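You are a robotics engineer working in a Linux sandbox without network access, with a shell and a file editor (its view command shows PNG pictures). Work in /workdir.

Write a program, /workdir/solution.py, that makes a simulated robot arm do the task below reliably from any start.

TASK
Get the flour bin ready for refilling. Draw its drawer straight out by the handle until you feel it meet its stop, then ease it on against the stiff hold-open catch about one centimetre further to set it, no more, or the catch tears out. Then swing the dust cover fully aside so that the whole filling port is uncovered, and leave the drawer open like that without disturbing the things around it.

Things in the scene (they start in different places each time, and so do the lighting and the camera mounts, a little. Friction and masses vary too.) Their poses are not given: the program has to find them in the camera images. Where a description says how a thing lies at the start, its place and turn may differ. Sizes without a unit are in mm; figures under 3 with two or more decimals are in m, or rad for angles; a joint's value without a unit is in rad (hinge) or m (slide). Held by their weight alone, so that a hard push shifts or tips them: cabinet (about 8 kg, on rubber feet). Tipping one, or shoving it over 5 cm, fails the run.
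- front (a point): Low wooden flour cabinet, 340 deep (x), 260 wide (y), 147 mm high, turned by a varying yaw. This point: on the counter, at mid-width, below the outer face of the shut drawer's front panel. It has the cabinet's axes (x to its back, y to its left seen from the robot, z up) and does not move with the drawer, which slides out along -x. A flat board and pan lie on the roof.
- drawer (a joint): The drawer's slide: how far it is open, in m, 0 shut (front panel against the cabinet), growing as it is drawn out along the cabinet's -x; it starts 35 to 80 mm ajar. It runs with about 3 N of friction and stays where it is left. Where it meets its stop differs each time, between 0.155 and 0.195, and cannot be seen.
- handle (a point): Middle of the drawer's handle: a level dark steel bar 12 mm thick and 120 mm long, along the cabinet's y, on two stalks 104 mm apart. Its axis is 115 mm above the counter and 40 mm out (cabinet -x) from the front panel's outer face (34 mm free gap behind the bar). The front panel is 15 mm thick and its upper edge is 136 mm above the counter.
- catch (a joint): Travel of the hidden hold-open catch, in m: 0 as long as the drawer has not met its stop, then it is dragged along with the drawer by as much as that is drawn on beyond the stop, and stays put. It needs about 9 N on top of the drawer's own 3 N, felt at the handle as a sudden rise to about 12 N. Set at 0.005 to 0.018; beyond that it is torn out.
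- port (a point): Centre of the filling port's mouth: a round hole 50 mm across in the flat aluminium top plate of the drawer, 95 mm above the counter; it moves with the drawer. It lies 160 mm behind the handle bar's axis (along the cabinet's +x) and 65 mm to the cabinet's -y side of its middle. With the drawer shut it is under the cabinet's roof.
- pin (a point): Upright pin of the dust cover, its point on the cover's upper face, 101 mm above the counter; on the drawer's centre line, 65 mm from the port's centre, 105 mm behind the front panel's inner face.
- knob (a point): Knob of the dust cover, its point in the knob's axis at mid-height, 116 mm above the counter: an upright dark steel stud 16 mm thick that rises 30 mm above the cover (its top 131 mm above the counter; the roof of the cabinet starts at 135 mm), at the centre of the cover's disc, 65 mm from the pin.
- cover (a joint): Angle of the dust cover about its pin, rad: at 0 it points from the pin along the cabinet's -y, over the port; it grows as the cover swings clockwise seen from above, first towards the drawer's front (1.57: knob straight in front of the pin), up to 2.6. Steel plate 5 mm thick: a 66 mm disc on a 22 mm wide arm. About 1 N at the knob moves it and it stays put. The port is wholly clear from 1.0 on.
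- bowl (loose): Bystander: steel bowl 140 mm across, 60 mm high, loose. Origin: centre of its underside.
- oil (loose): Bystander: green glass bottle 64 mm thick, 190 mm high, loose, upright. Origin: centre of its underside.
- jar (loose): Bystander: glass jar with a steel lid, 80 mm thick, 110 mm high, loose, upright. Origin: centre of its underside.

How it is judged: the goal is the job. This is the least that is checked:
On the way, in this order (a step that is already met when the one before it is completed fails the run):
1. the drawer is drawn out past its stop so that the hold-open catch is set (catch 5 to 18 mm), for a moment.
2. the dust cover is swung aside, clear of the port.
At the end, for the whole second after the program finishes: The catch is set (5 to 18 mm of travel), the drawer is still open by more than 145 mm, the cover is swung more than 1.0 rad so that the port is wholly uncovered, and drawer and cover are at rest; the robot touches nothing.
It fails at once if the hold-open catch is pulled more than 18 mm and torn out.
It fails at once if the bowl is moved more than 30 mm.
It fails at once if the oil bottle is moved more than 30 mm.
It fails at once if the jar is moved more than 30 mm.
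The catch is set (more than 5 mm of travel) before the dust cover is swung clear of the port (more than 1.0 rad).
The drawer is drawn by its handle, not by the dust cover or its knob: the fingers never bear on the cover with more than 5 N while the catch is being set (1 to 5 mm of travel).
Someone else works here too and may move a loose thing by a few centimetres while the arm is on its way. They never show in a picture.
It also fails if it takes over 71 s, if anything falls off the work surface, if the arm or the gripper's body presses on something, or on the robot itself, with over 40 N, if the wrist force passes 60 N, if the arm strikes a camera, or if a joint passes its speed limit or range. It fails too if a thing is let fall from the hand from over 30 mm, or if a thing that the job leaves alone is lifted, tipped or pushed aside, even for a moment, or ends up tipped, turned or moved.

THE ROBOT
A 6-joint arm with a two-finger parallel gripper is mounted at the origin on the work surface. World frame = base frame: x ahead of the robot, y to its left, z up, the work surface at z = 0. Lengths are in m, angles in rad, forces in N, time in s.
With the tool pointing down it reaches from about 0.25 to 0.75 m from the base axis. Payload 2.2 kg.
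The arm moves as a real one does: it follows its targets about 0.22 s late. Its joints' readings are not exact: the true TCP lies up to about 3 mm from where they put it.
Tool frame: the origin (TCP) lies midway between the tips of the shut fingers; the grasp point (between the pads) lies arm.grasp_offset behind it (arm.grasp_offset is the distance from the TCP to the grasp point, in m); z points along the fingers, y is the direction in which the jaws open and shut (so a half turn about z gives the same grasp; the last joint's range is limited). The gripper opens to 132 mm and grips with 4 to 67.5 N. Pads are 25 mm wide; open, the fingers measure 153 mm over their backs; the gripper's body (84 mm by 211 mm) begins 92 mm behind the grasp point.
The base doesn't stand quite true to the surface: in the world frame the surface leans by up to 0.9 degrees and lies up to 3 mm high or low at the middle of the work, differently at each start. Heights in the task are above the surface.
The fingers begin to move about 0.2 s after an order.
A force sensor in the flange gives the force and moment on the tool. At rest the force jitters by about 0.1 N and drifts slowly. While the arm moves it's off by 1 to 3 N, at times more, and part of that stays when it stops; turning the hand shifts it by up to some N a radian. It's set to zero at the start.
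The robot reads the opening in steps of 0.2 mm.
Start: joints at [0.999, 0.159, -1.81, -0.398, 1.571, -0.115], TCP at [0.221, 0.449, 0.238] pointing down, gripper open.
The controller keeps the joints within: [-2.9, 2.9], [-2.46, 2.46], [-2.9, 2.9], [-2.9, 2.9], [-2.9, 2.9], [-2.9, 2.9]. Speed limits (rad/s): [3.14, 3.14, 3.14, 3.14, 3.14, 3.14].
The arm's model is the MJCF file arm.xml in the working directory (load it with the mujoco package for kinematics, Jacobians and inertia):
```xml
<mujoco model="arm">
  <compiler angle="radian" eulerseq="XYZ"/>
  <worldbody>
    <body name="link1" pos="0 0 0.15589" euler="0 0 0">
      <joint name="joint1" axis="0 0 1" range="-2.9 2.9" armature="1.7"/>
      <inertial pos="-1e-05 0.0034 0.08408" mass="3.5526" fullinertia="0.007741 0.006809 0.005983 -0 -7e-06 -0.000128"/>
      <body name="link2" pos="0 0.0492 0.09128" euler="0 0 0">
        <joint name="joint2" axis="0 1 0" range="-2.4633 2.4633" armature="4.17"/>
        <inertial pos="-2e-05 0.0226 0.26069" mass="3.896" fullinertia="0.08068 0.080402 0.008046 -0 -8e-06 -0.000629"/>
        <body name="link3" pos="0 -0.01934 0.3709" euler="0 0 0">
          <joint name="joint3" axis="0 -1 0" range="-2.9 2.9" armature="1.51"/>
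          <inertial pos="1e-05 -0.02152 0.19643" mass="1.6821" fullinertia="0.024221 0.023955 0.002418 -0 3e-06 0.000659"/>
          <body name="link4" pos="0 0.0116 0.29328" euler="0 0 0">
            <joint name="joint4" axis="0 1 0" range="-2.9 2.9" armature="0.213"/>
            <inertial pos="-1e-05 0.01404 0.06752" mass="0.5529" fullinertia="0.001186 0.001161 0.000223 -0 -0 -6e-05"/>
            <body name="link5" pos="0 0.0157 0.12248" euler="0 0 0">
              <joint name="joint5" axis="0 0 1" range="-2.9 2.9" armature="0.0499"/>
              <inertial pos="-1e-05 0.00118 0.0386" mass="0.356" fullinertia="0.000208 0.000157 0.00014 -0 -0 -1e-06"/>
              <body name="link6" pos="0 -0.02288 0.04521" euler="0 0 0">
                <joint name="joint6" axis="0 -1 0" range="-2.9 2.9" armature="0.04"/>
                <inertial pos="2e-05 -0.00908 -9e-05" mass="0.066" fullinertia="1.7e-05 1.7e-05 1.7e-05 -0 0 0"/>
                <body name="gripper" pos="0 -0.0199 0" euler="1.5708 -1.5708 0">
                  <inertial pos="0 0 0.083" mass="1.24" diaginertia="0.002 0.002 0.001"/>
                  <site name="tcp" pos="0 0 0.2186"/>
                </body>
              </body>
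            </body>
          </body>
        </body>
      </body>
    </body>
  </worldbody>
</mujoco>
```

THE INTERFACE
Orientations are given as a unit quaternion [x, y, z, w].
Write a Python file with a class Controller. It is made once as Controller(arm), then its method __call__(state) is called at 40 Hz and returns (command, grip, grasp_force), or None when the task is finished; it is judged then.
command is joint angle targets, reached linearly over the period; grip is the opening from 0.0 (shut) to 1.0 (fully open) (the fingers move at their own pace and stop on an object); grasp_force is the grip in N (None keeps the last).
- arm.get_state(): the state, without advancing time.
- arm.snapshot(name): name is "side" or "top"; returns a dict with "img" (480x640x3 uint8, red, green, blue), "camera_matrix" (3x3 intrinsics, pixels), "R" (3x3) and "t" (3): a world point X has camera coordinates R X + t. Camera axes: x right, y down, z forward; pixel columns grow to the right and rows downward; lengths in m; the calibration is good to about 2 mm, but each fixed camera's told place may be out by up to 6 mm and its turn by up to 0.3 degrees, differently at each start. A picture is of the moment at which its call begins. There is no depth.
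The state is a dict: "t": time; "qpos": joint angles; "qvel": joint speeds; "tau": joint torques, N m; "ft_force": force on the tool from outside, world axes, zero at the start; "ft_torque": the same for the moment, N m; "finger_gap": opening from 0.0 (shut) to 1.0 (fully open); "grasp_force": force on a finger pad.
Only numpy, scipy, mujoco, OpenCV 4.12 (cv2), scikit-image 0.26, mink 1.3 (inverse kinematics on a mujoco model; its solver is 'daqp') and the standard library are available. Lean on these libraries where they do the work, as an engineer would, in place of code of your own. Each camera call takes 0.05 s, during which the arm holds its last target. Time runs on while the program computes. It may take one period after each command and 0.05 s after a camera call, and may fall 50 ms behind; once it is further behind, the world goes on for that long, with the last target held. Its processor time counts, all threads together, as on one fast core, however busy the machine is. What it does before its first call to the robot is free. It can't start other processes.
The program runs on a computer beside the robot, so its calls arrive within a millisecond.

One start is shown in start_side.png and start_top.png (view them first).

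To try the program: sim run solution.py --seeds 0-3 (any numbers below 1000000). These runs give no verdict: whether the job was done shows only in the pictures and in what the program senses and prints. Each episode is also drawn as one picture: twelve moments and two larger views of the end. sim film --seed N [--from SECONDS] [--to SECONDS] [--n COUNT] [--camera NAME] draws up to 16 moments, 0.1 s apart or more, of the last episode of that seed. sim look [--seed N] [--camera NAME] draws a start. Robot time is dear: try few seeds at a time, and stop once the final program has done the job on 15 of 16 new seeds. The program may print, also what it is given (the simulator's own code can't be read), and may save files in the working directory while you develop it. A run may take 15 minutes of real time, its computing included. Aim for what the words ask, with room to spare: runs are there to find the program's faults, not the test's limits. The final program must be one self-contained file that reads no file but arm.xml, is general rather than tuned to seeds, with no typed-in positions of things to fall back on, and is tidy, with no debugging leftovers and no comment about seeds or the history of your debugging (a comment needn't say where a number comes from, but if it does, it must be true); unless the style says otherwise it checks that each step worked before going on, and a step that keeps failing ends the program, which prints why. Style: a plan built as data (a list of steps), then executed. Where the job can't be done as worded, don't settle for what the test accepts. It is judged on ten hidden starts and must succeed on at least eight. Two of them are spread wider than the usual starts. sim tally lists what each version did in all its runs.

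```bash
cd /workdir; ls -la; cat arm.xml | head -5; sim --help; nproc
```

View /workdir/start_side.png

View /workdir/start_top.png

```text
total 756
drwxr-xr-x  3 agent agent   4096 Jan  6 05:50 .
drwxr-xr-x 23 root  root    4096 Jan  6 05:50 ..
-rw-r--r--  1 agent agent   2059 Jan  1  1970 arm.xml
drwxr-xr-x  2 agent agent   4096 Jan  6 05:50 pics
-rw-r--r--  1 agent agent 372098 Jan  1  1970 start_side.png
-rw-r--r--  1 agent agent 382777 Jan  1  1970 start_top.png
<mujoco model="arm">
  <compiler angle="radian" eulerseq="XYZ"/>
  <worldbody>
    <body name="link1" pos="0 0 0.15589" euler="0 0 0">
      <joint name="joint1" axis="0 0 1" range="-2.9 2.9" armature="1.7"/>
usage: sim [-h] {run,look,film,tally} ...

positional arguments:
  {run,look,film,tally}

options:
  -h, --help            show this help message and exit
4
```

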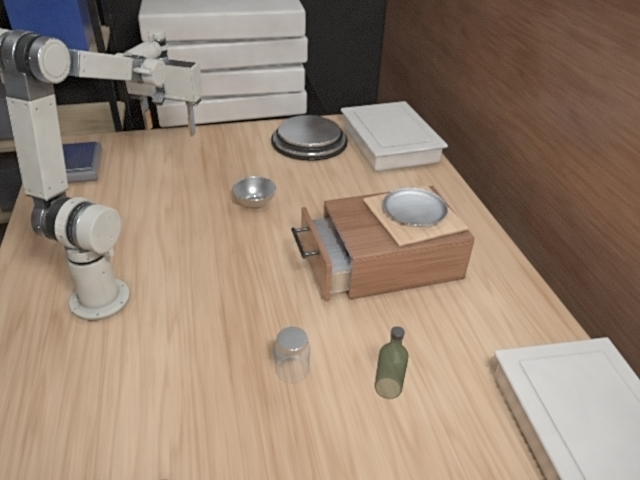

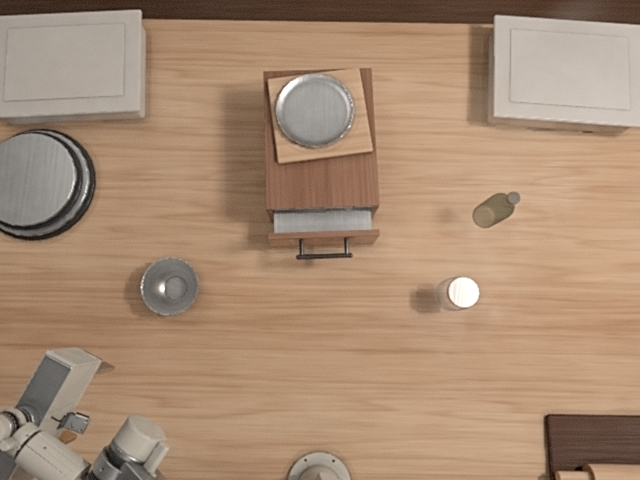

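```bash
cd /workdir; for c in run look film tally; do sim $c --help; done; ls pics; sim look --seed 1; sim tally
```

```text
usage: sim run [-h] [--seeds SEEDS] [--film] program

positional arguments:
  program

options:
  -h, --help     show this help message and exit
  --seeds SEEDS
  --film
usage: sim look [-h] [--seed SEED] [--camera CAMERA]

options:
  -h, --help       show this help message and exit
  --seed SEED
  --camera CAMERA
usage: sim film [-h] [--seed SEED] [--from START] [--to STOP] [--n N]
                [--camera CAMERA]

options:
  -h, --help       show this help message and exit
  --seed SEED
  --from START
  --to STOP
  --n N
  --camera CAMERA
usage: sim tally [-h] [program]

positional arguments:
  program

options:
  -h, --help  show this help message and exit
picture: /workdir/pics/look_1.png
no runs yet
```

```bash
cd /workdir; mkdir -p data; cat > cap.py <<'E'
import numpy as np, pickle, glob
class Controller:
    def __init__(s, arm):
        s.arm=arm
    def __call__(s, st):
        d={n:s.arm.snapshot(n) for n in('top','side')}
        d['st']=st
        k=len(glob.glob('data/s*.pkl'))
        import time
        pickle.dump(d,open('data/s_%d.pkl'%int(abs(d['top']['t'][0])*1e7),'wb'))
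        print(int(abs(d['top']['t'][0])*1e7), s.arm.grasp_offset, [a for a in dir(s.arm) if a[0]!='_'])
        for n in('top','side'): print(d[n]['camera_matrix'].round(1).tolist(), (-d[n]['R'].T@d[n]['t']).round(3), d[n]['R'].round(3).tolist())
        return None
E
time sim run cap.py --seeds 0-11; ls data pics
```

View /workdir/pics/look_1.png

```text
seed 0: ran (1.4 s)
  peaks (forces smoothed over 0.04 s; joint_speed as a share of its limit): {'wrist_N': 0.04, 'joint_speed': 0.0}
  printed:
    137667 0.0115 ['MotionError', 'get_state', 'grasp_offset', 'snapshot']
    [[484.3, 0.0, 312.6], [0.0, 484.3, 240.4], [0.0, 0.0, 1.0]] [0.373 0.003 1.219] [[-0.007, -1.0, -0.007], [-0.983, 0.008, -0.183], [0.183, 0.005, -0.983]]
    [[552.6, 0.0, 313.8], [0.0, 552.6, 235.0], [0.0, 0.0, 1.0]] [ 0.295 -1.134  1.029] [[0.971, -0.241, 0.004], [-0.146, -0.603, -0.785], [0.191, 0.761, -0.62]]
seed 1: ran (1.4 s)
  peaks (forces smoothed over 0.04 s; joint_speed as a share of its limit): {'wrist_N': 0.02, 'joint_speed': 0.0}
  printed:
    348431 0.0115 ['MotionError', 'get_state', 'grasp_offset', 'snapshot']
    [[484.3, 0.0, 312.6], [0.0, 484.3, 240.4], [0.0, 0.0, 1.0]] [0.369 0.024 1.241] [[-0.02, -1.0, -0.002], [-0.984, 0.02, -0.179], [0.179, -0.001, -0.984]]
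    [[552.6, 0.0, 313.8], [0.0, 552.6, 235.0], [0.0, 0.0, 1.0]] [ 0.307 -1.109  1.055] [[0.964, -0.263, -0.033], [-0.193, -0.609, -0.77], [0.182, 0.749, -0.638]]
seed 2: ran (1.4 s)
  peaks (forces smoothed over 0.04 s; joint_speed as a share of its limit): {'wrist_N': 0.17, 'joint_speed': 0.0}
  printed:
    8929 0.0115 ['MotionError', 'get_state', 'grasp_offset', 'snapshot']
    [[484.3, 0.0, 312.6], [0.0, 484.3, 240.4], [0.0, 0.0, 1.0]] [0.362 0.027 1.244] [[0.012, -1.0, 0.018], [-0.982, -0.015, -0.189], [0.189, -0.015, -0.982]]
    [[552.6, 0.0, 313.8], [0.0, 552.6, 235.0], [0.0, 0.0, 1.0]] [ 0.288 -1.118  1.06 ] [[0.966, -0.258, 0.01], [-0.157, -0.619, -0.77], [0.205, 0.742, -0.638]]
seed 3: ran (1.4 s)
  peaks (forces smoothed over 0.04 s; joint_speed as a share of its limit): {'wrist_N': 0.17, 'joint_speed': 0.0}
  printed:
    231998 0.0115 ['MotionError', 'get_state', 'grasp_offset', 'snapshot']
    [[484.3, 0.0, 312.6], [0.0, 484.3, 240.4], [0.0, 0.0, 1.0]] [0.361 0.019 1.238] [[0.023, -1.0, -0.011], [-0.985, -0.021, -0.172], [0.172, 0.014, -0.985]]
    [[552.6, 0.0, 313.8], [0.0, 552.6, 235.0], [0.0, 0.0, 1.0]] [ 0.259 -1.106  1.024] [[0.967, -0.252, 0.023], [-0.141, -0.61, -0.78], [0.21, 0.751, -0.626]]
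seed 4: ran (1.4 s)
  peaks (forces smoothed over 0.04 s; joint_speed as a share of its limit): {'wrist_N': 0.03, 'joint_speed': 0.0}
  printed:
    258218 0.0115 ['MotionError', 'get_state', 'grasp_offset', 'snapshot']
    [[484.3, 0.0, 312.6], [0.0, 484.3, 240.4], [0.0, 0.0, 1.0]] [0.368 0.014 1.244] [[0.013, -1.0, -0.013], [-0.983, -0.01, -0.186], [0.186, 0.015, -0.983]]
    [[552.6, 0.0, 313.8], [0.0, 552.6, 235.0], [0.0, 0.0, 1.0]] [ 0.319 -1.136  1.074] [[0.978, -0.211, -0.009], [-0.141, -0.623, -0.769], [0.156, 0.753, -0.639]]
seed 5: ran (1.4 s)
  peaks (forces smoothed over 0.04 s; joint_speed as a share of its limit): {'wrist_N': 0.02, 'joint_speed': 0.0}
  printed:
    205110 0.0115 ['MotionError', 'get_state', 'grasp_offset', 'snapshot']
    [[484.3, 0.0, 312.6], [0.0, 484.3, 240.4], [0.0, 0.0, 1.0]] [0.366 0.019 1.227] [[-0.016, -1.0, 0.003], [-0.984, 0.015, -0.179], [0.179, -0.006, -0.984]]
    [[552.6, 0.0, 313.8], [0.0, 552.6, 235.0], [0.0, 0.0, 1.0]] [ 0.276 -1.126  1.04 ] [[0.963, -0.268, -0.024], [-0.183, -0.588, -0.788], [0.197, 0.763, -0.615]]
seed 6: ran (1.4 s)
  peaks (forces smoothed over 0.04 s; joint_speed as a share of its limit): {'wrist_N': 0.17, 'joint_speed': 0.0}
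  printed:
    29962 0.0115 ['MotionError', 'get_state', 'grasp_offset', 'snapshot']
    [[484.3, 0.0, 312.6], [0.0, 484.3, 240.4], [0.0, 0.0, 1.0]] [0.406 0.006 1.235] [[0.01, -1.0, -0.001], [-0.988, -0.01, -0.157], [0.157, 0.003, -0.988]]
    [[552.6, 0.0, 313.8], [0.0, 552.6, 235.0], [0.0, 0.0, 1.0]] [ 0.306 -1.126  1.051] [[0.976, -0.218, 0.015], [-0.125, -0.612, -0.781], [0.179, 0.76, -0.624]]
seed 7: ran (1.4 s)
  peaks (forces smoothed over 0.04 s; joint_speed as a share of its limit): {'wrist_N': 0.02, 'joint_speed': 0.0}
  printed:
    189438 0.0115 ['MotionError', 'get_state', 'grasp_offset', 'snapshot']
    [[484.3, 0.0, 312.6], [0.0, 484.3, 240.4], [0.0, 0.0, 1.0]] [ 0.345 -0.     1.221] [[0.029, -0.999, -0.024], [-0.979, -0.023, -0.204], [0.204, 0.029, -0.979]]
    [[552.6, 0.0, 313.8], [0.0, 552.6, 235.0], [0.0, 0.0, 1.0]] [ 0.27  -1.141  1.041] [[0.966, -0.258, -0.02], [-0.176, -0.597, -0.783], [0.19, 0.76, -0.622]]
seed 8: ran (1.4 s)
  peaks (forces smoothed over 0.04 s; joint_speed as a share of its limit): {'wrist_N': 0.18, 'joint_speed': 0.0}
  printed:
    153054 0.0115 ['MotionError', 'get_state', 'grasp_offset', 'snapshot']
    [[484.3, 0.0, 312.6], [0.0, 484.3, 240.4], [0.0, 0.0, 1.0]] [0.392 0.033 1.235] [[0.024, -0.999, 0.032], [-0.987, -0.028, -0.161], [0.162, -0.028, -0.986]]
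    [[552.6, 0.0, 313.8], [0.0, 552.6, 235.0], [0.0, 0.0, 1.0]] [ 0.314 -1.121  1.078] [[0.972, -0.235, -0.007], [-0.155, -0.619, -0.77], [0.176, 0.75, -0.638]]
seed 9: ran (1.4 s)
  peaks (forces smoothed over 0.04 s; joint_speed as a share of its limit): {'wrist_N': 0.02, 'joint_speed': 0.0}
  printed:
    329153 0.0115 ['MotionError', 'get_state', 'grasp_offset', 'snapshot']
    [[484.3, 0.0, 312.6], [0.0, 484.3, 240.4], [0.0, 0.0, 1.0]] [0.378 0.03  1.244] [[-0.027, -1.0, 0.006], [-0.983, 0.025, -0.182], [0.182, -0.01, -0.983]]
    [[552.6, 0.0, 313.8], [0.0, 552.6, 235.0], [0.0, 0.0, 1.0]] [ 0.318 -1.103  1.066] [[0.974, -0.225, 0.008], [-0.138, -0.626, -0.768], [0.177, 0.747, -0.641]]
seed 10: ran (1.4 s)
  peaks (forces smoothed over 0.04 s; joint_speed as a share of its limit): {'wrist_N': 0.02, 'joint_speed': 0.0}
  printed:
    64728 0.0115 ['MotionError', 'get_state', 'grasp_offset', 'snapshot']
    [[484.3, 0.0, 312.6], [0.0, 484.3, 240.4], [0.0, 0.0, 1.0]] [0.405 0.009 1.25 ] [[0.026, -1.0, 0.004], [-0.991, -0.026, -0.134], [0.135, -0.0, -0.991]]
    [[552.6, 0.0, 313.8], [0.0, 552.6, 235.0], [0.0, 0.0, 1.0]] [ 0.32  -1.111  1.071] [[0.976, -0.219, 0.008], [-0.133, -0.624, -0.77], [0.174, 0.75, -0.638]]
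seed 11: ran (1.4 s)
  peaks (forces smoothed over 0.04 s; joint_speed as a share of its limit): {'wrist_N': 0.18, 'joint_speed': 0.0}
  printed:
    362462 0.0115 ['MotionError', 'get_state', 'grasp_offset', 'snapshot']
    [[484.3, 0.0, 312.6], [0.0, 484.3, 240.4], [0.0, 0.0, 1.0]] [0.355 0.022 1.244] [[-0.006, -1.0, -0.01], [-0.982, 0.008, -0.189], [0.189, 0.009, -0.982]]
    [[552.6, 0.0, 313.8], [0.0, 552.6, 235.0], [0.0, 0.0, 1.0]] [ 0.295 -1.122  1.079] [[0.976, -0.217, 0.004], [-0.136, -0.624, -0.769], [0.169, 0.75, -0.639]]
12 run
data:
s_137667.pkl
s_153054.pkl
s_189438.pkl
s_205110.pkl
s_231998.pkl
s_258218.pkl
s_29962.pkl
s_329153.pkl
s_348431.pkl
s_362462.pkl
s_64728.pkl
s_8929.pkl

pics:
look_1.png

real	0m13.426s
user	0m0.039s
sys	0m0.014s
```

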